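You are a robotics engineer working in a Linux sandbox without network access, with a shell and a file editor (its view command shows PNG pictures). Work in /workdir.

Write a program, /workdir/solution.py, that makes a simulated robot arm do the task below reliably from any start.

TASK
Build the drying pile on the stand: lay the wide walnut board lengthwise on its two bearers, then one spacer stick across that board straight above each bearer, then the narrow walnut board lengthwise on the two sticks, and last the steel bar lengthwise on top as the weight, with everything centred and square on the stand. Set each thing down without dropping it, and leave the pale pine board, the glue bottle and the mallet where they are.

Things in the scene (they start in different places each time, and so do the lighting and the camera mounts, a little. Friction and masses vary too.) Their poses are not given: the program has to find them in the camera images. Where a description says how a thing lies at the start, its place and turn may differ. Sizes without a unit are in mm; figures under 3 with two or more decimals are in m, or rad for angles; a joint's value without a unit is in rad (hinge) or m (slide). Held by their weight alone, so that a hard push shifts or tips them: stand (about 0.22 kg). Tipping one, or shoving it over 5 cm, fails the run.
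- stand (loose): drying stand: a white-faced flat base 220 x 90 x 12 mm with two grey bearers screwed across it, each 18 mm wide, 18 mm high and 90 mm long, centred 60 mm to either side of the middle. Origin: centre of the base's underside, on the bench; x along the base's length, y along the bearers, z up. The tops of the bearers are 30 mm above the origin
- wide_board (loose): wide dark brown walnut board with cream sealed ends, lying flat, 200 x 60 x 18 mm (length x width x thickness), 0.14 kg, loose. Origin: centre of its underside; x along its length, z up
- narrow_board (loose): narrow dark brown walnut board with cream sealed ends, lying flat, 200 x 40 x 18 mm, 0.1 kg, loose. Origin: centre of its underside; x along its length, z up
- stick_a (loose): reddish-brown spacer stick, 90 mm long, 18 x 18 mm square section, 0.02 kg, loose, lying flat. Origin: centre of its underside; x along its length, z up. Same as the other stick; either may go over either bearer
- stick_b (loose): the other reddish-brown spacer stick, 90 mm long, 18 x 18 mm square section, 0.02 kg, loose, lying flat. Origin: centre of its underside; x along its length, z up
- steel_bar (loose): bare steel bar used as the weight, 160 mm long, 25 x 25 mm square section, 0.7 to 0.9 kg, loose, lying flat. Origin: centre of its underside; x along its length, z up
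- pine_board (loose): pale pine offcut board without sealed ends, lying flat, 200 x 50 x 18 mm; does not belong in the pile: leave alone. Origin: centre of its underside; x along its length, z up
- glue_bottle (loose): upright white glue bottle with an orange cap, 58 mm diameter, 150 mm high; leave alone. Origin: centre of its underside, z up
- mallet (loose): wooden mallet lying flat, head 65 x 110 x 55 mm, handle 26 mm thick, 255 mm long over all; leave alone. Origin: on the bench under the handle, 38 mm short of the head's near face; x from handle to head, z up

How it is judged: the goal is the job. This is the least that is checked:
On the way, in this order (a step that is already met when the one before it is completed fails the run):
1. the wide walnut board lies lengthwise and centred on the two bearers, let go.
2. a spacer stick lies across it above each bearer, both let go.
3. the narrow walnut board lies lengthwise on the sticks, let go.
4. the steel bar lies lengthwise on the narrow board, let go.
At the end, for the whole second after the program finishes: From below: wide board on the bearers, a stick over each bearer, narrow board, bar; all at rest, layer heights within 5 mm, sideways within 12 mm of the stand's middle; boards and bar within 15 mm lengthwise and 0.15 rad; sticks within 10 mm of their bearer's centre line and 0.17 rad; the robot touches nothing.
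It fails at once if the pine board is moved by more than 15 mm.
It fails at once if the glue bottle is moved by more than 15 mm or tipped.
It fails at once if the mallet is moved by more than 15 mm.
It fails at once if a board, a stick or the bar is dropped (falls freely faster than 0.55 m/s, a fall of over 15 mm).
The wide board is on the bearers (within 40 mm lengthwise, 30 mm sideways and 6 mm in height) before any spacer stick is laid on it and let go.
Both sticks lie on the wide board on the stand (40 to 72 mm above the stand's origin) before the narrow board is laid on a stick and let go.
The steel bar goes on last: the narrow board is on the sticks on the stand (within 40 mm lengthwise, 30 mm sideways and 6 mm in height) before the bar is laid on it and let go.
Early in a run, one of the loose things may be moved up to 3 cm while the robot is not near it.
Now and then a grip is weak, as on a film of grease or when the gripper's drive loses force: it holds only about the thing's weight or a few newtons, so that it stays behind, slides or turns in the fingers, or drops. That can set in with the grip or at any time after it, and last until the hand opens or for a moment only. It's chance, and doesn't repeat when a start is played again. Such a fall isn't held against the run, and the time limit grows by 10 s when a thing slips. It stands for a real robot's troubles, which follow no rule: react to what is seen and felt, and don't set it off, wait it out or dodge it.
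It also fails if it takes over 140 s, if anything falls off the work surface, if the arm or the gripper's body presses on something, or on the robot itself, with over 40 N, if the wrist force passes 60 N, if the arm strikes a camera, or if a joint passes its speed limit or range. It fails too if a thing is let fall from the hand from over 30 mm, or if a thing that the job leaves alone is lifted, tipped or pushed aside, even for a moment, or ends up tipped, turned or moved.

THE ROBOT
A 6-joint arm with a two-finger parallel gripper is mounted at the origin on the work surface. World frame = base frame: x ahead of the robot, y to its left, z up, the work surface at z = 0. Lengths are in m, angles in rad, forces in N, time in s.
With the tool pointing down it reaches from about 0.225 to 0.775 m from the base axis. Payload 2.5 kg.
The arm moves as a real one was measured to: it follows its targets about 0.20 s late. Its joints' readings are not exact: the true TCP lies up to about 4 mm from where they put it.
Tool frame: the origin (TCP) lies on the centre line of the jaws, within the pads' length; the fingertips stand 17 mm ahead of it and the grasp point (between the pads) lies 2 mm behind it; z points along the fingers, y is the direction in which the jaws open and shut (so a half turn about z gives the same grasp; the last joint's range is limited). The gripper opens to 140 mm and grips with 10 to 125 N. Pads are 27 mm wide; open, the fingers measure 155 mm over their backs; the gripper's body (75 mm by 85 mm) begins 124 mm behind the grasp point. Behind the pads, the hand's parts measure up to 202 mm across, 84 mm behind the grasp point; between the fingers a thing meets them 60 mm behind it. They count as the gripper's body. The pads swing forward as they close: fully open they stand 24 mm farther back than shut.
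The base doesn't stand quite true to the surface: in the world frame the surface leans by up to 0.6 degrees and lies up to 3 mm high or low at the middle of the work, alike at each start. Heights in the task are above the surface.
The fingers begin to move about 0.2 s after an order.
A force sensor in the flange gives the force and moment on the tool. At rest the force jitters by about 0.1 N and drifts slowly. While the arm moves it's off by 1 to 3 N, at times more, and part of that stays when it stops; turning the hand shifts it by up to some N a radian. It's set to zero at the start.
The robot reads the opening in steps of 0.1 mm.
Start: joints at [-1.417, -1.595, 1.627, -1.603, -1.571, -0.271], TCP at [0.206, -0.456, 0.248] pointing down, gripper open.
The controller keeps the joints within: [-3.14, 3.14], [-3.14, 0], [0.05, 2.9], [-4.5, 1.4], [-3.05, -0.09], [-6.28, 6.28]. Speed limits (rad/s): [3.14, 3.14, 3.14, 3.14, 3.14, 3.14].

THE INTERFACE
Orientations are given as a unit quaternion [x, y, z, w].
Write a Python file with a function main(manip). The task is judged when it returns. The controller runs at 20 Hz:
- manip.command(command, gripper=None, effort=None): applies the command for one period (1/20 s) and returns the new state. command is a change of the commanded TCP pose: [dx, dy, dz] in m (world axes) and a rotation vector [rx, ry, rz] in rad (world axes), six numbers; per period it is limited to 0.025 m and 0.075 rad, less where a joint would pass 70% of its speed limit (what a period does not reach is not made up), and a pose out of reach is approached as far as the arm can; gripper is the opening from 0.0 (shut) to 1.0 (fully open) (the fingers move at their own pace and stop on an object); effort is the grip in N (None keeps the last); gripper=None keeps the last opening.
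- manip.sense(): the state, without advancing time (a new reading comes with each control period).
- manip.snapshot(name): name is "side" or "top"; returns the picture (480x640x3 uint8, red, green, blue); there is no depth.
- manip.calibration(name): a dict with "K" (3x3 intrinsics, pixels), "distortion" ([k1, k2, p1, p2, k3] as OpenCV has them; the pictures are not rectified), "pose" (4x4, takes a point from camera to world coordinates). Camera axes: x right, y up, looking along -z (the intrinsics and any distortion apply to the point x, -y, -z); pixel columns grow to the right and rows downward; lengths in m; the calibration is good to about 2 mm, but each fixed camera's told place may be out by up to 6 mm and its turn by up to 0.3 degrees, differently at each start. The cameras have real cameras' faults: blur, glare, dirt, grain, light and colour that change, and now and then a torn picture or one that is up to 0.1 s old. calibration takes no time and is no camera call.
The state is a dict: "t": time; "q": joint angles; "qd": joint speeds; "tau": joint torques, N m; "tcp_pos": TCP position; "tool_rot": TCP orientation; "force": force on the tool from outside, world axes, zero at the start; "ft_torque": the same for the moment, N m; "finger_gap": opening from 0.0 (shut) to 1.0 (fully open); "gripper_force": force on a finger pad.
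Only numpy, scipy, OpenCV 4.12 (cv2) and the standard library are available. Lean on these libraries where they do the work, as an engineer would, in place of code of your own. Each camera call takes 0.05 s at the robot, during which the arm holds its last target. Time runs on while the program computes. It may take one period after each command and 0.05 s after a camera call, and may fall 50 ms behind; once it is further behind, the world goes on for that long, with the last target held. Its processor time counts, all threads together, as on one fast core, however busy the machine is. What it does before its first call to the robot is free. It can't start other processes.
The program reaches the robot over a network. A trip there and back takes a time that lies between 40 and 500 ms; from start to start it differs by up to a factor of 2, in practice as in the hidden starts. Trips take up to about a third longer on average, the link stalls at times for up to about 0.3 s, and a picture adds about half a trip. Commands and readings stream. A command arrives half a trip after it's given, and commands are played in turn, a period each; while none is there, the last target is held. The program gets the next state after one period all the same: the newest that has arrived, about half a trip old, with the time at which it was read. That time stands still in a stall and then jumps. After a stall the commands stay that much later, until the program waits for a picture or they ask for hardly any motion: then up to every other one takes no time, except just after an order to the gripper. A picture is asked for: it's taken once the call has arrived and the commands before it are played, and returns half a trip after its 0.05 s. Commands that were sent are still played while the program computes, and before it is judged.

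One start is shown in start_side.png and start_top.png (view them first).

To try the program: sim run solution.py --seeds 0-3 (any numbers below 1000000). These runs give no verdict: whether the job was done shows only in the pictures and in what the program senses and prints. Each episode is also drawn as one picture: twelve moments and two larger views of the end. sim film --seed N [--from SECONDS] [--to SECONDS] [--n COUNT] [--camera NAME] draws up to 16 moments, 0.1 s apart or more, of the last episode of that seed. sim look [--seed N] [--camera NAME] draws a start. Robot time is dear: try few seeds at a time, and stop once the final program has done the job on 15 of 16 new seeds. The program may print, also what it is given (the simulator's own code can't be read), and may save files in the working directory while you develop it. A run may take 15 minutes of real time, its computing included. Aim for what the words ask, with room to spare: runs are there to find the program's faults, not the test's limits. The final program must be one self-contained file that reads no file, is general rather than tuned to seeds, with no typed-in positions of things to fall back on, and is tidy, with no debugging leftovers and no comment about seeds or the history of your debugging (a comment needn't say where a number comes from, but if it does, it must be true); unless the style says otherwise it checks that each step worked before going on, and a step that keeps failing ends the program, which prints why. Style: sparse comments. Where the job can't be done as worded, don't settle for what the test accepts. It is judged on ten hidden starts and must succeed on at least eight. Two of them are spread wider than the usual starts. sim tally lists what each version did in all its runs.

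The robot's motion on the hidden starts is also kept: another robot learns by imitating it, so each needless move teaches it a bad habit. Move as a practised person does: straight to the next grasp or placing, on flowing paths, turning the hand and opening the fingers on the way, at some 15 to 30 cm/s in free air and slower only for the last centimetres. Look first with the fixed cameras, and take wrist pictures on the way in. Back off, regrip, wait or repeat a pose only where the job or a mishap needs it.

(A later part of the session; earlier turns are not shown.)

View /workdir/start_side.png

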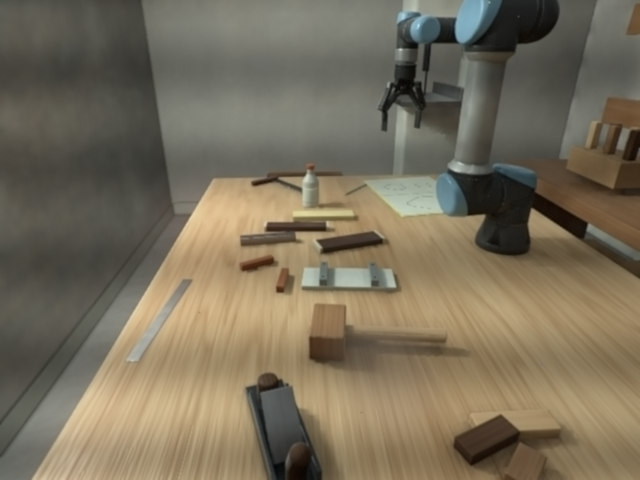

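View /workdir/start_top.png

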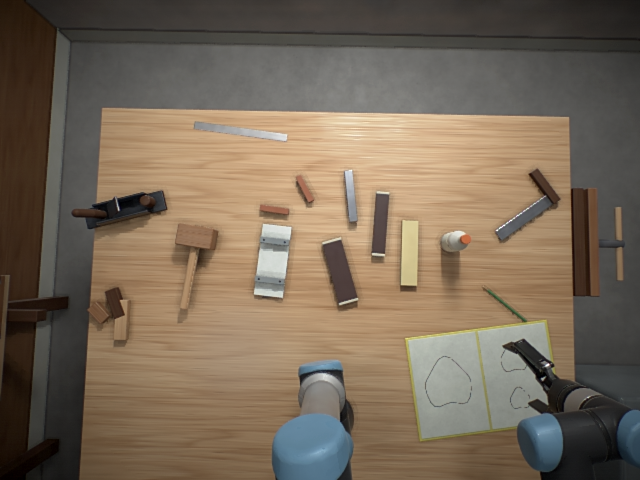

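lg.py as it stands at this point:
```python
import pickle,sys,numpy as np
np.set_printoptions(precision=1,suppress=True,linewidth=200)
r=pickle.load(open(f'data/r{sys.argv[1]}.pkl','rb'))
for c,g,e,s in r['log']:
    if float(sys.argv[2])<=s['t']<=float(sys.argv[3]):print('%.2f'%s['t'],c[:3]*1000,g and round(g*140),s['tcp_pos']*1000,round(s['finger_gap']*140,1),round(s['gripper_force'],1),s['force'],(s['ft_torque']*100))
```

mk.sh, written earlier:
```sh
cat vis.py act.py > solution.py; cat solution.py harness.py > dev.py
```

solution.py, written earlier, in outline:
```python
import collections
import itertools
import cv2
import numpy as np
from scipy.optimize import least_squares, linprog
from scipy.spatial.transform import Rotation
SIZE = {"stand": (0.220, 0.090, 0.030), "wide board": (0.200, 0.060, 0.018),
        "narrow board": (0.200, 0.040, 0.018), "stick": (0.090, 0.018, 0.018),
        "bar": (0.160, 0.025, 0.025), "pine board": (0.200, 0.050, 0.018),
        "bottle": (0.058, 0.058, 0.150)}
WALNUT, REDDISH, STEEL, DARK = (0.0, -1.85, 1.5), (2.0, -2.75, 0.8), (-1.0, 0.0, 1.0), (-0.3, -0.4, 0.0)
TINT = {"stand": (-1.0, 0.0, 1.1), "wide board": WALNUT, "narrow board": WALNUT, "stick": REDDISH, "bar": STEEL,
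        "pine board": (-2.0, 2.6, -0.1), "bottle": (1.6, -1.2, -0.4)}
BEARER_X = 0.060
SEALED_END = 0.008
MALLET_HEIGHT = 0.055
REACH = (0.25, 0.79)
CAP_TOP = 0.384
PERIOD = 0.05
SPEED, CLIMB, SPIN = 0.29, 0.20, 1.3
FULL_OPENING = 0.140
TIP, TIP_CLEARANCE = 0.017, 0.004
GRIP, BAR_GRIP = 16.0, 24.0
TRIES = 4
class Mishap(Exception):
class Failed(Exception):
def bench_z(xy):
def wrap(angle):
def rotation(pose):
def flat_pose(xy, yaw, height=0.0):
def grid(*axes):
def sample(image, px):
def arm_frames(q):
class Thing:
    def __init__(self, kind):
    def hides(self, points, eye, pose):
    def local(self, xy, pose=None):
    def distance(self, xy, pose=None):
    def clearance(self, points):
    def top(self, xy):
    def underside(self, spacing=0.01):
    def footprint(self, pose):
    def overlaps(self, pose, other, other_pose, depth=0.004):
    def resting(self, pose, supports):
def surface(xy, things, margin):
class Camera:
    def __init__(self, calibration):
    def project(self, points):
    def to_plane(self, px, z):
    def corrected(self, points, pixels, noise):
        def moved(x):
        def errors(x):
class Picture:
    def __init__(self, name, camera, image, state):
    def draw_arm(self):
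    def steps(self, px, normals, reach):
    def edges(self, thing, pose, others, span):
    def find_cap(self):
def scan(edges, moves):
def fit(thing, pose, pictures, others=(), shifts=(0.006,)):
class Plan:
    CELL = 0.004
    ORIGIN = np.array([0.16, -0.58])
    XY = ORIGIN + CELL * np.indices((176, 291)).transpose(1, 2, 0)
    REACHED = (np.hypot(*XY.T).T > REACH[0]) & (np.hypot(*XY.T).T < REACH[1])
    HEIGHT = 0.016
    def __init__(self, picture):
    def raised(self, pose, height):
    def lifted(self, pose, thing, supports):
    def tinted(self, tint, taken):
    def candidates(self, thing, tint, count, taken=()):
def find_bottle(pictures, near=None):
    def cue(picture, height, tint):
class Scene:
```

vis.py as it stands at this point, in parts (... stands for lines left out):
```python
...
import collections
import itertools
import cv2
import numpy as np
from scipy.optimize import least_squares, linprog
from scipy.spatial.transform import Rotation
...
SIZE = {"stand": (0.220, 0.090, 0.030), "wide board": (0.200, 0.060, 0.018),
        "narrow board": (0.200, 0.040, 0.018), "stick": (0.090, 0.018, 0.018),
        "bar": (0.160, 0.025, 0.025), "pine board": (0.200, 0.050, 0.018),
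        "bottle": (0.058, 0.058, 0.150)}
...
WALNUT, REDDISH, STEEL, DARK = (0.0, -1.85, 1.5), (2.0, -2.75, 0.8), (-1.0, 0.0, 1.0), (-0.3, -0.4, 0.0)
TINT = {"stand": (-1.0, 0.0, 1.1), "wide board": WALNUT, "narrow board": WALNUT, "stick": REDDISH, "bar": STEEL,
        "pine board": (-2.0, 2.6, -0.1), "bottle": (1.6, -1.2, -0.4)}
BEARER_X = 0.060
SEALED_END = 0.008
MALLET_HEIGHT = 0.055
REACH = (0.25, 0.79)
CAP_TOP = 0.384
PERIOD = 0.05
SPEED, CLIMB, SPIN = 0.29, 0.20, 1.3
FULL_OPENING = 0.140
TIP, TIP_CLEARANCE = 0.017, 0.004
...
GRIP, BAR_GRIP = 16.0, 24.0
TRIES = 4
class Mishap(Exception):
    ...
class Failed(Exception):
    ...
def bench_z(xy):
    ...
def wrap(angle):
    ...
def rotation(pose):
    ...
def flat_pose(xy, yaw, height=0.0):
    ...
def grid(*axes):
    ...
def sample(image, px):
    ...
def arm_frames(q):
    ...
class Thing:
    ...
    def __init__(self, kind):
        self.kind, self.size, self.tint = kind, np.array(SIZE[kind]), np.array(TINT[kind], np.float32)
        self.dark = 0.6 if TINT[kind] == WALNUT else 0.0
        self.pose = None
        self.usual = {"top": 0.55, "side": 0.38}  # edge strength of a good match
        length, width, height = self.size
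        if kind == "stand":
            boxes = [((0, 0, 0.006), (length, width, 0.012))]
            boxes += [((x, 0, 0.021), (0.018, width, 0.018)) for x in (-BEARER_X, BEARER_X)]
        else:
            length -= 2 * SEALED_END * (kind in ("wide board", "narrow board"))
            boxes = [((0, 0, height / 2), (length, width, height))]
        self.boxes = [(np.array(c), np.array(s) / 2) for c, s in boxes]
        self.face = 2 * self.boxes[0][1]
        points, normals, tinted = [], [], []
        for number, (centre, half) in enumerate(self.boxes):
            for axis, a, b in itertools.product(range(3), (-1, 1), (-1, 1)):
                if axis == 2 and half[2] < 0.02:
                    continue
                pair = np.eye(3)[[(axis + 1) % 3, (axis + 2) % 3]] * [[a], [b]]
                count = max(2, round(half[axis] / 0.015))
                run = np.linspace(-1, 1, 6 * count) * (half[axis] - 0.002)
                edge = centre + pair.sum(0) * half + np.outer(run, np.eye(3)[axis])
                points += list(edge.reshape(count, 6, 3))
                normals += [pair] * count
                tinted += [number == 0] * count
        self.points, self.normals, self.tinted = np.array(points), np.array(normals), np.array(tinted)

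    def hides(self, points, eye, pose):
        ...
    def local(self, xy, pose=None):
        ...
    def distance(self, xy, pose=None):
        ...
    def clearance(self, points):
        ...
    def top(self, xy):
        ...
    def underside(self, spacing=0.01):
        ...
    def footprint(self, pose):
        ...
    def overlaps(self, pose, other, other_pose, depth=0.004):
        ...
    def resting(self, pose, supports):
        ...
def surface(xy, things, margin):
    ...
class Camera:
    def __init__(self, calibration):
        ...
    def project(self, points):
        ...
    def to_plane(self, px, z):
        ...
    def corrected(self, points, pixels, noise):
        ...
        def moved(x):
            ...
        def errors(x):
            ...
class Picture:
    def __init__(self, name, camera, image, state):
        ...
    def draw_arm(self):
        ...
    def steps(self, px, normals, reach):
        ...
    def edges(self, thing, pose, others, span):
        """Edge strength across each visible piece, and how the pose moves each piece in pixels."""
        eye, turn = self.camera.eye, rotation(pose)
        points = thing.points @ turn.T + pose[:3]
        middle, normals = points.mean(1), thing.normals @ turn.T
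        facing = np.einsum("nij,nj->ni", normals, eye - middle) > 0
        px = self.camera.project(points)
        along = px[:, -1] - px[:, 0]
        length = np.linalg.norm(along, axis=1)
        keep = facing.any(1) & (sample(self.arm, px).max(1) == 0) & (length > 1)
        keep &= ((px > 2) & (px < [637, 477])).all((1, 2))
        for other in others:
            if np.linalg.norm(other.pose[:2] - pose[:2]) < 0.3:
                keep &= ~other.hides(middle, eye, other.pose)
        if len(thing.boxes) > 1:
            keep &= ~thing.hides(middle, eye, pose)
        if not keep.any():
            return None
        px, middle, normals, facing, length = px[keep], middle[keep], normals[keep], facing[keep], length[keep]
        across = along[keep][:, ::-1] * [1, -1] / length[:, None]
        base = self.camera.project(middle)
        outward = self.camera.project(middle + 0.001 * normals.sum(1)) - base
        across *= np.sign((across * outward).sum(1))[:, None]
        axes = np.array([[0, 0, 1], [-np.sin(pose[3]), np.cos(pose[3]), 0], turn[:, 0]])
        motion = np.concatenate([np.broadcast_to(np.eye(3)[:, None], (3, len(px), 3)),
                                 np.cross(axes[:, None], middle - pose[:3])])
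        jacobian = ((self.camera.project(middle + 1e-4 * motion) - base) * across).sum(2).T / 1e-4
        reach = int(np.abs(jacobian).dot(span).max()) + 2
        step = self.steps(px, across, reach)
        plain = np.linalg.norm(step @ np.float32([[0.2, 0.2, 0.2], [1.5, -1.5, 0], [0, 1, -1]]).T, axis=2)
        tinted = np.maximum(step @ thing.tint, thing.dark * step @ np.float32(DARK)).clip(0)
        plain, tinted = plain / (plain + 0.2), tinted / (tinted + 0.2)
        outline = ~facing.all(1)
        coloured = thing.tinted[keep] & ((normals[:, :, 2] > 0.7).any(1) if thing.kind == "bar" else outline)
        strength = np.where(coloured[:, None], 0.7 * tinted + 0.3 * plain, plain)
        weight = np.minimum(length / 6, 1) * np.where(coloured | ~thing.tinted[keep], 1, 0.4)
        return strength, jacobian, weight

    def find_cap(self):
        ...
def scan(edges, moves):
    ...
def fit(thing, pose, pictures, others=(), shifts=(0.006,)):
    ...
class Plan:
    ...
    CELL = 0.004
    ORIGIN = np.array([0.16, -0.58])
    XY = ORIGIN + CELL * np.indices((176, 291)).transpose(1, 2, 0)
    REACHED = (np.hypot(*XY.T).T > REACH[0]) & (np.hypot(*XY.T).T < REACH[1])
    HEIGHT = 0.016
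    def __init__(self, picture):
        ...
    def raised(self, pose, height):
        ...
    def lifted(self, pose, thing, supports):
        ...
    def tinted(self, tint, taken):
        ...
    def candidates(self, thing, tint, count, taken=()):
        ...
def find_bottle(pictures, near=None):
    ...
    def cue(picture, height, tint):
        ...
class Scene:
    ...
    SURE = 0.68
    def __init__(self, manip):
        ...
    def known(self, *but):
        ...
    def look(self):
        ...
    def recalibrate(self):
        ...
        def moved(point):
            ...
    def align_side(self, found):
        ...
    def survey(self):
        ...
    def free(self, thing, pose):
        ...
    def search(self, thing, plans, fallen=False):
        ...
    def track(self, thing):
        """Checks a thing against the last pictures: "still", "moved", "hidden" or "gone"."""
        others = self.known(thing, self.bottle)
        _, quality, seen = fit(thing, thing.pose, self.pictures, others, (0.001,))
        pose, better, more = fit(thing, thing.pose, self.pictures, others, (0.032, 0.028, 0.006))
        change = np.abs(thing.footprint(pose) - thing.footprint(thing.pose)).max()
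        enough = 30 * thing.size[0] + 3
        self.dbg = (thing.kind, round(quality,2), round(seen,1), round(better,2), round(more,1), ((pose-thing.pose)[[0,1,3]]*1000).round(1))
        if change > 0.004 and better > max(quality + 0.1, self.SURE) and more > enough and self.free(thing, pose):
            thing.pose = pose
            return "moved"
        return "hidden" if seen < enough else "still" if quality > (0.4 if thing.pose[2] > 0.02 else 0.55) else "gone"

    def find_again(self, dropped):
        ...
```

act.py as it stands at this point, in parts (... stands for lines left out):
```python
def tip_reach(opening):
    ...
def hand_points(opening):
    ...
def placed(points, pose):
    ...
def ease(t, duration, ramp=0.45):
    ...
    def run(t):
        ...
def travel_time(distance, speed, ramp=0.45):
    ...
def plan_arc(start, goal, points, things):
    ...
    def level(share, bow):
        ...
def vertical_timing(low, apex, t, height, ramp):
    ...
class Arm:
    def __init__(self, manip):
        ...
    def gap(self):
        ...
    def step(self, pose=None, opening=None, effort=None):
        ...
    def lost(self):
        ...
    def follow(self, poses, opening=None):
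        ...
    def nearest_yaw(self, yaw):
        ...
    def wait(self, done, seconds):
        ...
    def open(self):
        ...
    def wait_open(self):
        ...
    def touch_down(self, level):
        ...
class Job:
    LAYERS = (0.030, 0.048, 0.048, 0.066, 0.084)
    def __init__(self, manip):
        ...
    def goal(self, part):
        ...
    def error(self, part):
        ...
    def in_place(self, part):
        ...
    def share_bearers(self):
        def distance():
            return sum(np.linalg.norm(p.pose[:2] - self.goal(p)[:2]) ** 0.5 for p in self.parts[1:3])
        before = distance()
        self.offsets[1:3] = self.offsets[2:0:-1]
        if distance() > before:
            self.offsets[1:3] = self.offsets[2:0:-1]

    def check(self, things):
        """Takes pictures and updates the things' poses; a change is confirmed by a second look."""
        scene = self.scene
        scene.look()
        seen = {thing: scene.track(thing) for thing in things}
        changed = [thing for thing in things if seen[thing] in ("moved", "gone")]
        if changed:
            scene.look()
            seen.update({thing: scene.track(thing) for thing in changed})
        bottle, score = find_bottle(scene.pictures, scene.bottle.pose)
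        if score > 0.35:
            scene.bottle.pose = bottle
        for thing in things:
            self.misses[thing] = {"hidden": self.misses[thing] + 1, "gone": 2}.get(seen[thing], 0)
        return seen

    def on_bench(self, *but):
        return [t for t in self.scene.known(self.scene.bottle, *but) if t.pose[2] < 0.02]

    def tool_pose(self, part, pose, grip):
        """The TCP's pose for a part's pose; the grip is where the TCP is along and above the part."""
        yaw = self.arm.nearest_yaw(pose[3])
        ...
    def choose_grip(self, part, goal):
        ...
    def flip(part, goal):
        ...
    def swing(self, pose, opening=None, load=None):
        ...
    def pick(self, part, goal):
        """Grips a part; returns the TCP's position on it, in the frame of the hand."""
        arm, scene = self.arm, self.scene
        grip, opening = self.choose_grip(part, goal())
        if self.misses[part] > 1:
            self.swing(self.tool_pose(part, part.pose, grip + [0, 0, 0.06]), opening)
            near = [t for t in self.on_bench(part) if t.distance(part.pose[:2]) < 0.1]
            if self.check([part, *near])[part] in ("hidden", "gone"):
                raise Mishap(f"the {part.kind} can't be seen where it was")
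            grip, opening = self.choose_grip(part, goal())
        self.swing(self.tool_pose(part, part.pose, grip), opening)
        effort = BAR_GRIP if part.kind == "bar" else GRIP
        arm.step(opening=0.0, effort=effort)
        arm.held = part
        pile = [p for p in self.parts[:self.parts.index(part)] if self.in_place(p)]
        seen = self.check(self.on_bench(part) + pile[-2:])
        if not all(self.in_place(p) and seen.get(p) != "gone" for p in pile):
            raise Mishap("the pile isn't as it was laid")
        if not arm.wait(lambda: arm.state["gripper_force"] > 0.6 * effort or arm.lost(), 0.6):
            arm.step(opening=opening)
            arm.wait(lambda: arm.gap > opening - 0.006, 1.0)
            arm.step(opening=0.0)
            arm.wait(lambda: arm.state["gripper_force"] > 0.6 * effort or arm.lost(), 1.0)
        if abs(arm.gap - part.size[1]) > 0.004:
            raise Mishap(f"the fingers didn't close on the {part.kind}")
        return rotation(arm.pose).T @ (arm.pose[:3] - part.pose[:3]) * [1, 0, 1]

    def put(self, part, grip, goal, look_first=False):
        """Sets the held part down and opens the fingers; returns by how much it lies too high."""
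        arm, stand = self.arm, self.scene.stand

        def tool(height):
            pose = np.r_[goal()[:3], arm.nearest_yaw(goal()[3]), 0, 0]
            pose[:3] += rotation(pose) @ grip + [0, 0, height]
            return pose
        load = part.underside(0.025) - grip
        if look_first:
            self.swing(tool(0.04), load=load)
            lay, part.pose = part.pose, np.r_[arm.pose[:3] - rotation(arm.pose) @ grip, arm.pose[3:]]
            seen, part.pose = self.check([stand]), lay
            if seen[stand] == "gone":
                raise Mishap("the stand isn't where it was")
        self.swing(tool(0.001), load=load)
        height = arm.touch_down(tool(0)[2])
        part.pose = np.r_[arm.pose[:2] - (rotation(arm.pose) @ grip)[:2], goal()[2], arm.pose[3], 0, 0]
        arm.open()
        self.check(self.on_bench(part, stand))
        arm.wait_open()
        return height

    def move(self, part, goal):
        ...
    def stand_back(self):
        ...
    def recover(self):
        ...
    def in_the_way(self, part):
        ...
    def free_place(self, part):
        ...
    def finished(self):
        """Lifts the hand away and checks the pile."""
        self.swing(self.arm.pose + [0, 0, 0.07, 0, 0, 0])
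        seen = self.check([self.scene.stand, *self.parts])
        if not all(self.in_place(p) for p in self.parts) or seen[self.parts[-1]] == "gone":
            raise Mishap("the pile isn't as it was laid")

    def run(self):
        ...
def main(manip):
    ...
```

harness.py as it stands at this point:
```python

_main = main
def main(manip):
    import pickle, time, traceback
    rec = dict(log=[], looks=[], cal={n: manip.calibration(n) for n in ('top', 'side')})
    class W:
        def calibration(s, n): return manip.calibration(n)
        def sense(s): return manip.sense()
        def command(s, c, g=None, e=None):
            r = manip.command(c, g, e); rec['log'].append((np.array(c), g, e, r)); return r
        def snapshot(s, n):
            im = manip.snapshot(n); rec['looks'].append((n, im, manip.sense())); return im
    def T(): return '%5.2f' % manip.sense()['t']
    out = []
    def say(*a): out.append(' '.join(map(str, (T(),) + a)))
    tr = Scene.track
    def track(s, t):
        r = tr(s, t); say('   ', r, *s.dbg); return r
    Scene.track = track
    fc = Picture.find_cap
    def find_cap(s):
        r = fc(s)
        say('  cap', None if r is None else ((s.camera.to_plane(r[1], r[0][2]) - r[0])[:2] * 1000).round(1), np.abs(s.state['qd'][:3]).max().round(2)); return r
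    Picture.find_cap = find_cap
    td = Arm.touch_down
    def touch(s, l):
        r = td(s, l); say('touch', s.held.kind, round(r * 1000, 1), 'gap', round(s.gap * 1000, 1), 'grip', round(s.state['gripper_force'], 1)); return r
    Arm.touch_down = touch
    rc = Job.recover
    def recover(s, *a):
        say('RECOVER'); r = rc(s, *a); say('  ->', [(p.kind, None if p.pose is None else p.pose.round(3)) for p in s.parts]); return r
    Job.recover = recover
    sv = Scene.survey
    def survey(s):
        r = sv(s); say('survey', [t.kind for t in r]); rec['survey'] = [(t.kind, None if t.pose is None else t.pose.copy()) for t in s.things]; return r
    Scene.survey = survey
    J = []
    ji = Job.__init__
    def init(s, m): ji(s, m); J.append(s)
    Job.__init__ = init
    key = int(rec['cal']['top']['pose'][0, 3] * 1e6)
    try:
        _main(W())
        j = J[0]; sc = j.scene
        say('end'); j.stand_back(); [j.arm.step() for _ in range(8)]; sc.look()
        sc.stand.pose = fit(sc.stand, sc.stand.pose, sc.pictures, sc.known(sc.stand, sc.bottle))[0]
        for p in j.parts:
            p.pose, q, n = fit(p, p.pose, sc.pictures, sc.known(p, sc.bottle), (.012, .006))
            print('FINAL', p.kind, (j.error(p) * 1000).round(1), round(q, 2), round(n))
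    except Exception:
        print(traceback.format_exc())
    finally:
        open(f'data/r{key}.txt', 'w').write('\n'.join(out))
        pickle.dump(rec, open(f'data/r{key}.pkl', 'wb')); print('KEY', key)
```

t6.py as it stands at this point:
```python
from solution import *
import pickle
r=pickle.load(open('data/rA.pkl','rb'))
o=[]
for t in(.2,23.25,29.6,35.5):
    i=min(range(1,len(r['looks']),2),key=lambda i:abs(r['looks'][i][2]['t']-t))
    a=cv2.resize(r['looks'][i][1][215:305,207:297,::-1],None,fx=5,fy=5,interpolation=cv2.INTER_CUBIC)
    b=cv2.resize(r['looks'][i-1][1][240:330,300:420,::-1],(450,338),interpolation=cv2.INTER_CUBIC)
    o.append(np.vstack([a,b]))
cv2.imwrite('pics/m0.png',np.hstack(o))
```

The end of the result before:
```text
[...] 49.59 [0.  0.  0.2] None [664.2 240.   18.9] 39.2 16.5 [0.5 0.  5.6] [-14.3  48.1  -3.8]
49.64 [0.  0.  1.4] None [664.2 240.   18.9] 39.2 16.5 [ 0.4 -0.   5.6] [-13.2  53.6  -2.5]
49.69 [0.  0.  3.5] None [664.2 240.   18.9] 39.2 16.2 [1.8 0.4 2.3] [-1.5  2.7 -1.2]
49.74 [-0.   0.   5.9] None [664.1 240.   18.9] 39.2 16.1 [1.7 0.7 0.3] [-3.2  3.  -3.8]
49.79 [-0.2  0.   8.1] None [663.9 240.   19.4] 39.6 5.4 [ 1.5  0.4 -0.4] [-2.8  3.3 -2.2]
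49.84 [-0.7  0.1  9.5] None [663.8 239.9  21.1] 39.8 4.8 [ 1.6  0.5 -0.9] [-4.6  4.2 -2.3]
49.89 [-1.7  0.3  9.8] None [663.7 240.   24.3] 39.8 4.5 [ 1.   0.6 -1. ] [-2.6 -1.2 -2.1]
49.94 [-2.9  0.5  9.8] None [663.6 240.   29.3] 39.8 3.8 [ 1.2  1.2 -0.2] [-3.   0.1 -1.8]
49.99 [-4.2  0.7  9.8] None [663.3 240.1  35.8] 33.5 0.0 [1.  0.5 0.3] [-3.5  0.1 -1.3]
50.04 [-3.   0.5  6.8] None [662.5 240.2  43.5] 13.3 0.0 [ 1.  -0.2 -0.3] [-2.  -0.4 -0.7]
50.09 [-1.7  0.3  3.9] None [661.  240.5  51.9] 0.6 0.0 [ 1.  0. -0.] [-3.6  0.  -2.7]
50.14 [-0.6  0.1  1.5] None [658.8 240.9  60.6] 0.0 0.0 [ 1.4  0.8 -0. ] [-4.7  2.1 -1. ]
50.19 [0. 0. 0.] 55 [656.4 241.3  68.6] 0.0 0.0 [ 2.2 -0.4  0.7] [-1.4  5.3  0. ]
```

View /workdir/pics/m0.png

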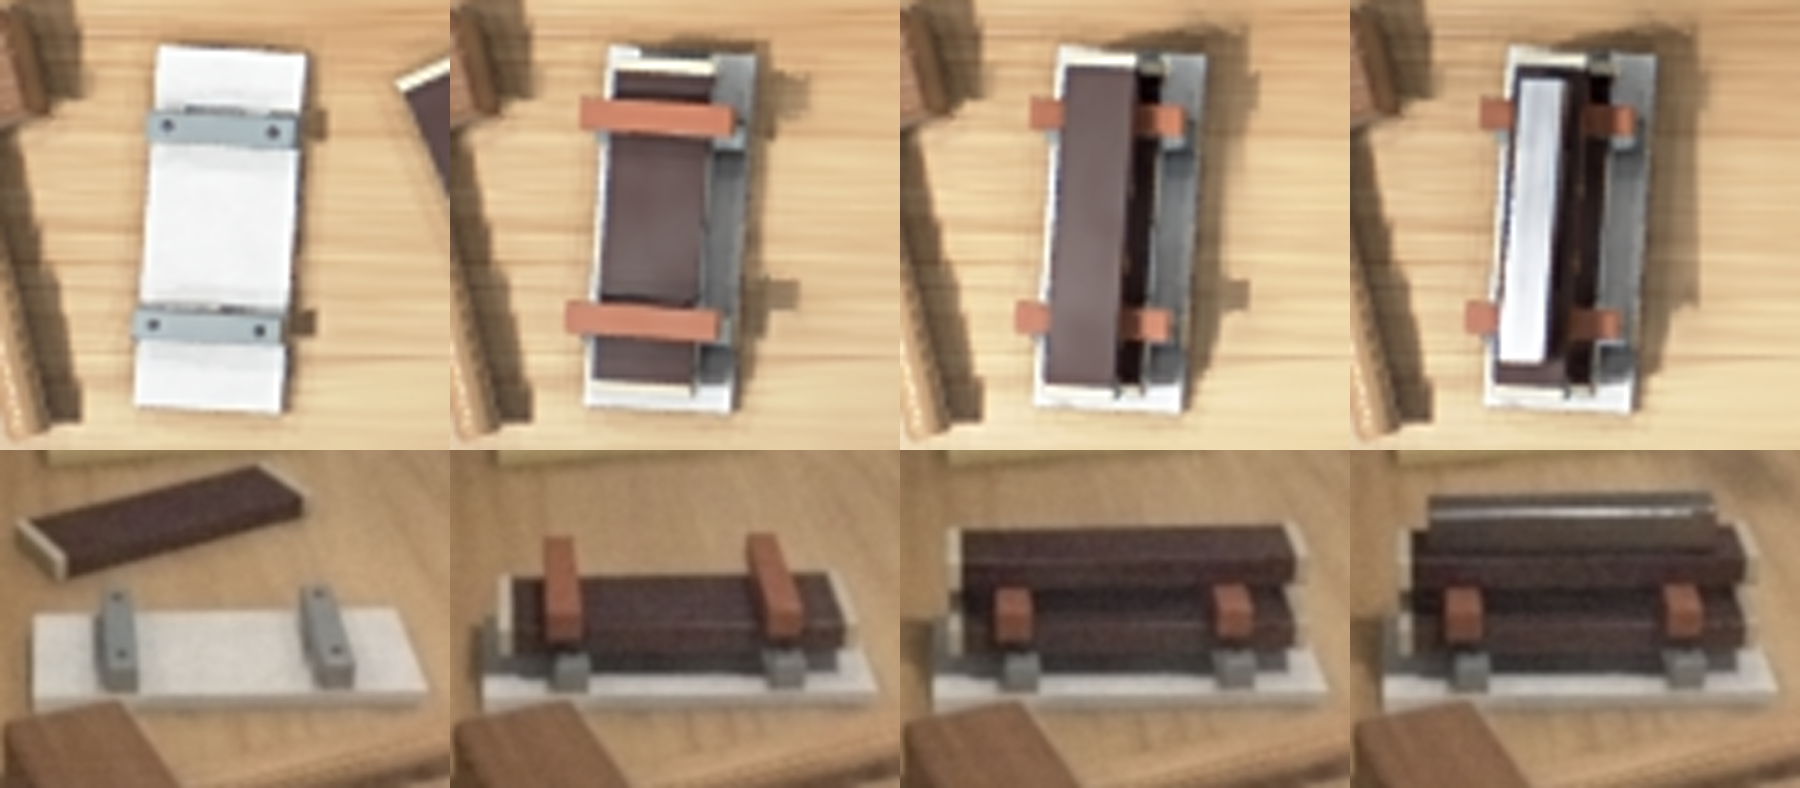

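```bash
cd /workdir; cat > ed.py <<'E'
class Ed:
    def __init__(s,f):s.f=f;s.s=open(f).read()
    def rep(s,a,b):
        assert a in s.s,a
        s.s=s.s.replace(a,b)
    def cut(s,a,b,new=''):
        i=s.s.index(a);j=s.s.index(b,i) if b else len(s.s);s.s=s.s[:i]+new+s.s[j:]
    def save(s):open(s.f,'w').write(s.s)
E
python3 - <<'E'
from ed import Ed
v=Ed('vis.py')
v.rep('''                count = max(2, round(half[axis] / 0.015))''','''                count = max(2, round(half[axis] / (0.009 if kind == "stick" else 0.015)))''')
v.rep('''                keep &= ~other.hides(middle, eye, other.pose)''','''                keep &= ~other.hides(points[:, [1, -2]].reshape(-1, 3), eye, other.pose).reshape(-1, 2).any(1)''')
v.rep("weight = np.minimum(length / 6, 1)","weight = np.minimum(length / 7, 1)")
v.rep('''        if change > 0.004 and better > max(quality + 0.1, self.SURE) and more > enough and self.free(thing, pose):''','''        gain = 0.06 + 1.5 / max(more, 1)
        if change > 0.004 and better > max(quality + gain, self.SURE) and more > enough and self.free(thing, pose):''')
v.save()
a=Ed('act.py')
a.cut("    def check(","    def on_bench",'''    def check(self, vital, others=()):
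        """Takes pictures and updates the things' poses. A change to a vital one gets a second look."""
        scene = self.scene
        scene.look()
        seen = {thing: scene.track(thing) for thing in (*vital, *others)}
        changed = [thing for thing in vital if seen[thing] in ("moved", "gone")]
        if changed:
            scene.look()
            seen.update({thing: scene.track(thing) for thing in changed})
        bottle, score = find_bottle(scene.pictures, scene.bottle.pose)
        if score > 0.35:
            scene.bottle.pose = bottle
        for thing, result in seen.items():
            self.misses[thing] = {"still": 0, "hidden": self.misses[thing] + 1}.get(result, 2)
        return seen

''')
a.rep("self.check([part, *near])","self.check([part], near)")
a.rep("self.check(self.on_bench(part) + pile[-2:])","self.check([p for p in pile if self.goal(p)[2] > pile[-1].pose[2] - 0.005], self.on_bench(part))")
a.rep("self.check(self.on_bench(part, stand))","self.check([], self.on_bench(part, stand))")
a.rep('''        seen = self.check([self.scene.stand, *self.parts])
        if not all(self.in_place(p) for p in self.parts) or seen[self.parts[-1]] == "gone":''','''        bar = self.parts[-1]
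        if self.check([bar])[bar] == "gone" or not self.in_place(bar):''')
a.save()
h=Ed('harness.py')
h.rep("        pickle.dump(rec,","        rec['looks'] = [(n, cv2.imencode('.jpg', im, [1, 98, 7, 0x111111])[1], s) for n, im, s in rec['looks']]\n        pickle.dump(rec,")
h.rep("r = tr(s, t); say('   ', r, *s.dbg); return r","r = tr(s, t)\n        if r != 'still' or s.dbg[1] < .75 or t.pose[2] > .02: say('   ', r, *s.dbg)\n        return r")
h.rep("[(p.kind, None if p.pose is None else p.pose.round(3)) for p in s.parts]","[(p.kind, p.pose.round(3).tolist()) for p in s.parts]")
h.rep("; print('KEY', key)","; print('KEY', key, '; '.join(o for o in out if 'touch' in o and abs(float(o.split('gap')[0].split()[-1])) > 1.2))")
h.save()
E
sh mk.sh; sim run dev.py --seeds 0-1; sim run dev.py --seeds 4-5; cat data/r438974.txt
```

```text
seed 0: ran (32.12 s, 0.48 s of it while the program computed)
  peaks (forces smoothed over 0.04 s; joint_speed as a share of its limit): {'wrist_N': 14.58, 'joint_speed': 0.46}
  printed:
    Mishap: the stick slipped out of the fingers
    The pile is built.
    FINAL wide board [ -2.8   0.5   0.  -12.7] 0.92 20
    FINAL stick [  1.2   4.    0.  -30.5] 0.69 8
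    FINAL stick [  2.2  -2.9   0.  -43.9] 0.96 7
    FINAL narrow board [ -2.3   8.    0.  -28.7] 0.9 27
    FINAL bar [ -1.5   0.1   0.  -17.7] 0.94 27
    KEY 438974 
seed 1: ran (35.93 s, 0.41 s of it while the program computed)
  peaks (forces smoothed over 0.04 s; joint_speed as a share of its limit): {'wrist_N': 29.22, 'joint_speed': 0.46}
  printed:
    Mishap: the narrow board came to rest 5 mm off its height
    The pile is built.
    FINAL wide board [ 1.4  1.6 -0.   0. ] 0.89 20
    FINAL stick [ 6.   6.  -0.  30.9] 0.9 7
    FINAL stick [ 5.6 -4.2 -0.  22. ] 0.94 7
    FINAL narrow board [ 2.  -4.3  0.   2. ] 0.78 28
    FINAL bar [  1.6   0.7   0.  -10. ] 0.87 26
    KEY 421491 22.99 touch narrow board 5.4 gap 38.7 grip 22.8
seed 0 drawn, picture: /workdir/pics/film_30_0.png
seed 1 drawn, picture: /workdir/pics/film_30_1.png
2 run
seed 4: ran (54.68 s, 0.85 s of it while the program computed)
  peaks (forces smoothed over 0.04 s; joint_speed as a share of its limit): {'wrist_N': 15.06, 'joint_speed': 0.39}
  printed:
    Mishap: the pile isn't as it was laid
    Mishap: the pile isn't as it was laid
    Mishap: the pile isn't as it was laid
    Mishap: the pile isn't as it was laid
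    Mishap: the pile isn't as it was laid
    Stopped: can't get the bar right
    FINAL wide board [ 1.5  3.  -0.  -1.3] 0.99 21
    FINAL stick [  5.3  -3.   -0.  -42.9] 0.93 6
    FINAL stick [ 3.8 -0.9  0.  -7.4] 0.92 7
    FINAL narrow board [ -0.2   1.5  -0.  -13.3] 0.96 34
    FINAL bar [ 176.4  188.8  -85.2 1204.4] 1.02 26
    KEY 422551 
seed 5: ran (36.37 s, 0.45 s of it while the program computed)
  peaks (forces smoothed over 0.04 s; joint_speed as a share of its limit): {'wrist_N': 15.48, 'joint_speed': 0.54}
  printed:
    The pile is built.
    FINAL wide board [-0.4  7.1 -0.  12.5] 0.79 20
    FINAL stick [  4.3   8.8  -0.  -32.1] 0.73 7
    FINAL stick [  3.6  -1.4  -0.  -32.1] 0.77 9
    FINAL narrow board [-2.1  9.2 -0.   8.5] 0.62 25
    FINAL bar [-1.6  7.3 -0.  -5.5] 0.58 28
    KEY 431434 
seed 4 drawn, picture: /workdir/pics/film_32_4.png
seed 5 drawn, picture: /workdir/pics/film_32_5.png
2 run
 0.22   cap None 0.0
 0.42 survey []
 2.37   cap [0.6 1.7] 0.03
 3.44   cap [1.5 2.1] 0.02
 5.38   cap [ 1.4 -1.7] 0.05
 5.38     moved stand 0.7 32.5 1.01 32.8 [ 8. 12.  0.]
 5.62   cap [1.3 0.4] 0.0
 6.82 touch wide board 0.9 gap 59.2 grip 17.2
 7.10   cap [ 0.5 -0. ] 0.0
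 9.03   cap [-0.2  0.4] 0.01
 9.03     still wide board 0.79 35.5 0.78 35.1 [ -0.6   2.2 -16. ]
 9.78 RECOVER
10.44   cap [-0.5  0.3] 0.0
10.44   -> [('wide board', [0.529, 0.04, 0.029, -0.156, 0.0, 0.0]), ('stick', [0.658, -0.132, -0.001, -0.825, 0.0, 0.0]), ('stick', [0.698, 0.079, -0.001, 1.49, 0.0, 0.0]), ('narrow board', [0.453, 0.304, -0.001, 0.416, 0.0, 0.0]), ('bar', [0.595, 0.205, -0.001, 0.352, 0.0, 0.0])]
11.63   cap [0.1 0.1] 0.01
11.63     still wide board 0.79 35.5 0.78 35.1 [ -0.6   2.5 -20. ]
14.00 touch stick 0.6 gap 17.0 grip 18.1
14.28   cap [-0.1 -0.3] 0.0
16.26   cap [0.5 0.1] 0.01
16.26     still stick 0.71 11.3 0.61 15.9 [  7.7  26.5 -40. ]
18.17 touch stick 0.5 gap 17.0 grip 18.6
18.44   cap [-0.6  0.1] 0.0
20.52   cap None 0.01
20.52     still stick 0.63 10.3 0.71 11.2 [  3.4   4.  -26.7]
20.52     still stick 0.95 15.4 0.98 15.4 [  3.1  -1.5 -26.7]
23.02 touch narrow board 0.9 gap 39.2 grip 17.1
23.32   cap [-0.2  0. ] 0.0
25.32   cap [ 0.3 -0.2] 0.02
25.32     hidden narrow board 0.84 9.0 0.87 7.9 [0. 8. 0.]
27.22 touch bar 1.1 gap 23.8 grip 25.2
27.54   cap [-0.3  0.2] 0.0
28.82   cap [-0.7 -0.1] 0.0
28.82     still bar 0.81 12.9 0.83 12.9 [-12.  -4.   0.]
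28.82 end
30.75   cap [-0.9  1.7] 0.0
```

```bash
cd /workdir; cat data/r422551.txt | sed -n '1,60p'; grep -v cap data/r421491.txt; python3 lg.py 421491 20.3 23.5; cat > rp.py <<'E'
from solution import *
import pickle
np.set_printoptions(precision=3,suppress=True,linewidth=200)
def load(k):
    r=pickle.load(open(f'data/r{k}.pkl','rb'))
    r['looks']=[(n,im if im.ndim==3 else cv2.imdecode(im,1),s) for n,im,s in r['looks']];return r
def crop(r,n,t,p,Z=5,w=45):
    L=[l for l in r['looks'] if l[0]==n];_,im,s=min(L,key=lambda l:abs(l[2]['t']-t))
    c=Camera(r['cal'][n]).project(np.array(p))
    return cv2.resize(cv2.getRectSubPix(im[:,:,::-1].copy(),(2*w,2*w),tuple(map(float,c))),None,fx=Z,fy=Z,interpolation=cv2.INTER_CUBIC)
E
python3 - <<'E'
from rp import *
o=[]
for k in(438974,421491,422551,431434):
    r=load(k);p=dict(r['survey'])['stand'][:3]+[0,0,.04]
    o.append(np.vstack([crop(r,n,99,p) for n in('top','side')]))
cv2.imwrite('pics/m0.png',np.hstack(o))
E
```

View /workdir/pics/m0.png

```text
 0.27   cap None 0.0
 0.42 survey []
 3.92   cap [-7.1 -1.8] 0.01
 5.25   cap [-0.6  0.6] 0.01
 5.25     hidden stick 0.0 1.2 0.0 1.2 [0. 0. 0.]
 5.25     hidden stick 0.97 3.2 0.99 3.2 [  0.9   0.  -48.9]
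 7.70   cap [-1.3  6. ] 0.03
 8.95 touch wide board 0.8 gap 59.2 grip 18.0
 9.30   cap [-1.6  2.8] 0.0
11.55   cap [-0.2 -1.5] 0.01
11.55     still wide board 0.99 20.6 1.04 20.2 [  3.7   2.8 -14. ]
11.55     moved pine board 1.04 13.2 1.3 12.8 [ -2.5 -20.   66. ]
14.06 touch stick 0.6 gap 17.0 grip 18.3
14.41   cap [-1.1  1.7] 0.0
14.41     moved pine board 0.46 39.1 1.09 40.2 [  2.5  20.3 -64. ]
16.48   cap [ 0.3 -0.9] 0.01
16.48     hidden stick 0.64 4.2 0.82 4.7 [ 5.2 -4.  66.7]
16.48     hidden bar 0.99 7.4 1.06 8.6 [ 7.4 -1.2  0. ]
18.68 touch stick 0.6 gap 17.0 grip 18.5
19.03   cap [-0.7  0.2] 0.0
22.02   cap [ 0.4 -1.9] 0.01
22.02     still stick 0.71 13.6 0.84 13.6 [  6.1  -4.3 -44.4]
22.02     still stick 0.8 14.0 0.86 14.0 [ 4.  -1.2  8.9]
25.23 touch narrow board 0.9 gap 39.2 grip 16.8
25.57   cap [-0.5  0.8] 0.0
27.73   cap [ 1.  -0.4] 0.01
27.73     still narrow board 1.07 15.4 1.08 15.4 [ 1.8  1.2 14. ]
27.73     moved stand 0.97 15.5 1.21 15.8 [  0.  -12.   58.2]
27.73 RECOVER
30.52   cap None 0.05
30.57     moved stand 0.78 37.2 1.11 39.8 [  0.   12.  -58.2]
30.57     still wide board 1.03 22.8 1.03 22.8 [ 1.8  1.5 -4. ]
30.57     still stick 0.83 6.9 0.9 6.9 [4. 0. 0.]
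30.57     still stick 0.8 6.2 0.94 6.2 [  5.2  -4.3 -35.6]
30.57     still narrow board 0.96 33.6 0.96 33.6 [  0.3   0.9 -10. ]
30.57   -> [('wide board', [0.514, -0.228, 0.03, -0.128, 0.0, 0.0]), ('stick', [0.454, -0.22, 0.049, 1.442, 0.0, 0.0]), ('stick', [0.574, -0.235, 0.048, 1.442, 0.0, 0.0]), ('narrow board', [0.514, -0.228, 0.066, -0.128, 0.0, 0.0]), ('bar', [0.707, -0.06, -0.001, 1.086, 0.0, 0.0])]
33.05   cap [ 0.7 -0.4] 0.01
33.05     still narrow board 1.11 15.4 1.14 15.4 [2.2 4.3 0. ]
33.05     moved stand 0.97 15.5 1.18 15.0 [ -1.5 -11.7   1.8]
33.05 RECOVER
36.02   cap None 0.05
36.02     moved stand 0.76 37.8 1.11 39.8 [ 1.8 11.4  5.5]
36.08     still wide board 1.01 22.8 1.01 22.8 [ 1.8  1.5 -6. ]
36.08     still stick 0.83 6.9 0.91 6.9 [4. 0. 0.]
36.08     still stick 0.82 6.2 0.94 6.2 [  5.2  -4.3 -35.6]
36.08     still narrow board 0.95 33.6 0.95 33.6 [  0.3   0.9 -10. ]
36.08   -> [('wide board', [0.514, -0.227, 0.03, -0.128, 0.0, 0.0]), ('stick', [0.454, -0.22, 0.049, 1.442, 0.0, 0.0]), ('stick', [0.574, -0.235, 0.048, 1.442, 0.0, 0.0]), ('narrow board', [0.514, -0.227, 0.066, -0.128, 0.0, 0.0]), ('bar', [0.707, -0.06, -0.001, 1.086, 0.0, 0.0])]
38.68   cap [ 0.7 -0.3] 0.02
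38.68     still narrow board 1.05 15.4 1.06 15.4 [0.9 0.  4. ]
38.68     moved stand 1.0 15.4 1.19 15.4 [ -1.5 -11.7  -1.8]
38.73 RECOVER
41.62   cap None 0.05
41.62     moved stand 0.76 37.8 1.12 39.8 [ 1.5 11.7  0. ]
41.67     still wide board 0.98 22.8 0.98 19.8 [2.1 2.2 0. ]
41.67     still stick 0.85 6.9 0.93 6.9 [4. 0. 0.]
41.67     still stick 0.81 6.2 0.94 6.2 [  5.2  -4.3 -35.6]
41.67     still narrow board 0.95 33.6 0.96 33.6 [  0.3   0.9 -10. ]
41.67   -> [('wide board', [0.514, -0.227, 0.03, -0.128, 0.0, 0.0]), ('stick', [0.454, -0.22, 0.049, 1.443, 0.0, 0.0]), ('stick', [0.573, -0.235, 0.048, 1.443, 0.0, 0.0]), ('narrow board', [0.514, -0.227, 0.066, -0.128, 0.0, 0.0]), ('bar', [0.707, -0.06, -0.001, 1.086, 0.0, 0.0])]
44.12   cap [ 0.6 -0.3] 0.01
44.12     still narrow board 1.08 15.4 1.08 15.4 [  1.2   0.9 -10. ]
 0.38 survey []
 8.53 touch wide board 0.8 gap 59.2 grip 17.0
10.82     still wide board 0.97 22.5 0.97 22.5 [-1.5  1.5 -2. ]
13.32 touch stick 0.5 gap 17.0 grip 18.3
16.49     still stick 0.81 11.1 0.93 11.1 [4.  6.5 4.4]
18.93 touch stick 0.6 gap 17.0 grip 18.1
21.24     still stick 0.82 13.6 0.95 13.6 [4.  6.5 4.4]
21.24     still stick 0.82 13.4 0.9 13.4 [  5.8  -3.7 -35.6]
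22.99 touch narrow board 5.4 gap 38.7 grip 22.8
23.34 RECOVER
25.65     still wide board 0.88 19.9 0.89 19.9 [1.2 1.8 2. ]
25.70     still stick 0.8 6.8 0.95 6.6 [  7.1  -4.  -17.8]
25.70     still stick 0.71 6.7 0.91 7.2 [ 4.6  6.5 13.3]
25.70     still narrow board 0.84 33.6 0.84 33.6 [ 1.5 -0.6 10. ]
25.70   -> [('wide board', [0.628, -0.3, 0.03, -3.013, 0.0, 0.0]), ('stick', [0.568, -0.308, 0.048, -4.584, 0.0, 0.0]), ('stick', [0.687, -0.293, 0.048, -1.442, 0.0, 0.0]), ('narrow board', [0.628, -0.3, 0.066, -3.013, 0.0, 0.0]), ('bar', [0.607, 0.053, -0.001, 0.654, 0.0, 0.0])]
28.11     still narrow board 0.84 21.1 0.85 21.1 [ 1.8 -0.9 14. ]
30.56 touch bar 1.1 gap 23.8 grip 24.9
31.97     still bar 0.77 15.9 0.76 14.6 [ 18.4  -9.8 200. ]
31.97 end
20.33 [-11.3   4.7  -6.2] None [ 549.6 -235.8  102.4] 64.1 0.0 [-4.4 -1.5  0.1] [-3.4  1.9 -4.7]
20.38 [-9.3  3.9 -8. ] None [ 536.3 -230.3  101.7] 64.1 0.0 [-3.8 -1.8  1.1] [-1.1  3.4 -2.6]
20.43 [-7.1  2.9 -9.3] None [ 523.1 -224.9  100. ] 64.1 0.0 [-4.3  0.4 -0.6] [-0.1  5.7 -4.5]
20.48 [-4.8  2.  -9.9] None [ 510.5 -219.7   97. ] 64.1 0.0 [-5.7 -0.5 -0.3] [ 0.6  9.1 -3.5]
20.53 [-2.7  1.1 -9.8] None [ 498.6 -214.7   92.6] 64.1 0.0 [-5.9  0.5  1.7] [ 3.1 12.5 -4.6]
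20.58 [-1.2  0.5 -9.1] None [ 488.1 -210.3   86.6] 64.1 0.0 [-7.4 -1.4  0.9] [ 3.9 17.3 -3. ]
20.62 [-0.2  0.1 -7.7] None [ 480.5 -207.1   80.6] 64.1 0.0 [-7.9 -1.7  0.7] [ 4.9 18.5 -4.4]
20.68 [-0.   0.  -5.9] None [ 471.9 -203.5   71. ] 64.1 0.0 [-8.2 -0.1  1.2] [ 4.8 19.2 -5.2]
20.73 [ 0.  0. -4.] None [ 466.4 -201.1   62.3] 64.1 0.0 [-7.3  0.2  0.4] [ 4.2 17.3 -3.8]
20.78 [ 0.   0.  -2.2] None [ 462.6 -199.5   53.6] 64.1 0.0 [-7.2 -0.3  0.4] [ 3.4 15.4 -5.3]
20.84 [ 0.   0.  -0.9] None [ 459.6 -198.1   44.3] 64.1 0.0 [-6.9 -0.1 -0.1] [ 2.1 11.6 -4.3]
20.88 [ 0.   0.  -0.1] None [ 458.2 -197.5   38.5] 64.1 0.0 [-8.  -0.8 -0.5] [ 0.9 10.1 -6. ]
20.93 [0. 0. 0.] 0.0 [ 457.  -197.    32.8] 64.1 0.0 [-6.8 -0.2 -0.6] [ 0.4  6.7 -4.7]
21.34 [0.  0.  0.2] None [ 455.5 -196.3   21. ] 39.2 16.8 [-9.2  1.8  9. ] [51.6 83.  -3.7]
21.39 [0.  0.  1.4] None [ 455.5 -196.3   21. ] 39.2 16.9 [-9.6  2.  10.3] [65.4 99.5 -3.5]
21.44 [0.  0.  3.5] None [ 455.5 -196.3   21. ] 39.2 16.8 [-9.1  1.7  9.5] [54.2 82.9 -3.7]
21.49 [0.  0.  5.9] None [ 455.5 -196.3   21. ] 39.2 16.6 [-8.1  1.1  6.4] [29.5 49.  -4.3]
21.54 [ 0.1 -0.1  8.1] None [ 455.4 -196.2   21.1] 39.2 15.9 [-6.7  0.4 -1.6] [-0.   3.7 -5.8]
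21.59 [ 0.7 -0.4  9.5] None [ 455.1 -196.    21.9] 39.2 15.9 [-6.8  0.1 -2. ] [ 0.6  4.5 -4.1]
21.65 [ 1.9 -1.2  9.8] None [ 455.  -196.    24.6] 39.2 15.9 [-6.8  0.5 -2.3] [-0.3  4.3 -4.4]
21.70 [ 3.7 -2.2  9.8] None [ 455.1 -196.    28.7] 39.3 12.8 [-7.1  0.2 -2.1] [ 0.2  5.3 -3.3]
21.74 [ 5.6 -3.4  9.8] None [ 455.3 -196.1   33.4] 39.5 9.9 [-7.4 -0.1 -1.8] [ 2.6  8.1 -5.4]
21.80 [ 7.7 -4.6  9.6] None [ 456.2 -196.6   41.5] 38.7 20.7 [-7.3  0.9 -1.6] [ 2.8 13.8 -4.4]
21.84 [ 9.5 -5.7  8.4] None [ 457.5 -197.5   48.1] 38.7 20.7 [-7.5  0.5 -1.4] [ 5.  14.7 -3.7]
21.89 [11.  -6.6  6.3] None [ 460.1 -199.1   56.7] 38.7 20.7 [-9.1 -0.2 -1.7] [ 8.2 16.6 -5. ]
21.94 [11.9 -7.2  3.8] None [ 464.2 -201.5   65.7] 38.7 20.7 [-7.8  1.  -2.2] [ 9.  18.9 -3.7]
21.99 [12.1 -7.3  1.7] None [ 469.8 -204.9   74.6] 38.7 20.7 [-8.7  0.8 -0.9] [ 9.5 18.8 -4. ]
22.04 [12.1 -7.3  0.3] None [ 477.  -209.3   83.2] 38.7 20.7 [-7.9  0.8 -0.7] [ 6.8 16.4 -3.2]
22.09 [12.1 -7.3  0. ] None [ 485.6 -214.6   90.7] 38.7 20.7 [-7.6  1.8 -0.3] [ 6.5 15.6 -4.8]
22.15 [12.1 -7.3  0. ] None [ 497.1 -221.6   97.6] 38.7 20.7 [-7.7  1.6 -1.1] [ 4.2 11.7 -4.6]
22.20 [12.1 -7.3  0. ] None [ 507.7 -228.   101.7] 38.7 20.7 [-7.9  1.1 -0.3] [ 2.   7.6 -4.7]
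22.23 [12.1 -7.3  0. ] None [ 515.1 -232.5  103.7] 38.7 20.7 [-7.2  1.5 -0.6] [ 2.9  7.4 -5.7]
22.30 [11.6 -7.   0. ] None [ 530.4 -241.7  106.3] 38.7 20.7 [-7.5  1.5 -0.6] [ 0.9  7.1 -3.9]
22.34 [10.5 -6.3  0. ] None [ 540.2 -247.6  107.2] 38.7 20.7 [-9.2  1.1 -0.2] [ 1.   5.6 -4.2]
22.40 [ 8.9 -5.4 -0. ] None [ 554.  -256.   108.1] 38.7 20.7 [-8.8  2.2 -1.2] [-0.4  4.5 -4.4]
22.44 [ 7.  -4.2 -0.7] None [ 563.9 -261.9  108.5] 38.7 20.7 [-7.1  1.3 -0.3] [-1.6  1.2 -3.9]
22.49 [ 4.9 -3.  -2.2] None [ 575.5 -268.9  108.7] 38.7 20.7 [-8.8  0.8  0.1] [-4.7 -1.1 -3.9]
22.54 [ 3.  -1.8 -4. ] None [ 586.4 -275.5  108.8] 38.7 20.7 [-7.8  1.8 -1.2] [-6.1 -4.8 -3.1]
22.59 [ 1.4 -0.9 -4.9] None [ 596.3 -281.5  108.6] 38.7 20.7 [-7.   2.7 -0. ] [-8.7 -8.6 -3.4]
22.64 [ 0.4 -0.2 -4.6] None [ 604.8 -286.6  107.9] 38.7 20.7 [-8.5  0.5  0.4] [ -7.4 -11.1  -2.9]
22.69 [ 0.  -0.  -3.2] None [ 611.8 -290.8  106.4] 38.7 20.7 [-7.2  1.   0.3] [ -9.  -13.3  -3.5]
22.75 [ 0.   0.  -1.4] None [ 617.9 -294.4  103.4] 38.7 20.7 [-7.4  1.7 -0.6] [-9.7 -9.9 -3. ]
22.79 [ 0.   0.  -0.2] None [ 620.9 -296.2  100.6] 38.7 20.7 [-8.4  2.4 -0.8] [-7.  -6.8 -1.8]
22.85 [0. 0. 0.] None [ 623.7 -297.8   96.4] 38.7 20.7 [-8.   2.8 -1.2] [-5.8 -3.5 -2.2]
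22.89 [0. 0. 0.] None [ 625.  -298.6   93.9] 38.7 20.7 [-8.   3.1 -1.3] [-3.2  1.4 -3. ]
22.94 [0. 0. 0.] None [ 626.  -299.2   91.4] 38.7 23.2 [-13.7   6.5  23.9] [121.1 190.1   1.2]
22.99 [0.  0.  4.4] None [ 627.3 -299.9   91.1] 38.7 22.8 [-12.5   6.2  24.2] [113.8 158.5  -3.9]
23.04 [0. 0. 0.] 55 [ 628.  -300.3   91. ] 38.7 23.1 [-13.5   6.9  27.4] [132.9 171.6  -4.9]
23.39 [0.  0.  0.2] None [ 627.9 -300.2   91.2] 55.0 0.0 [-8.9  2.8  0.2] [-0.1  3.2 -3.2]
23.44 [0.  0.  1.5] None [ 627.9 -300.2   91.3] 55.0 0.0 [-8.9  2.8 -0. ] [ 1.   4.2 -0.3]
23.49 [-0.   0.   3.7] None [ 627.9 -300.2   91.3] 55.0 0.0 [-8.8  2.7  0.2] [-1.5  4.5 -1.1]
```

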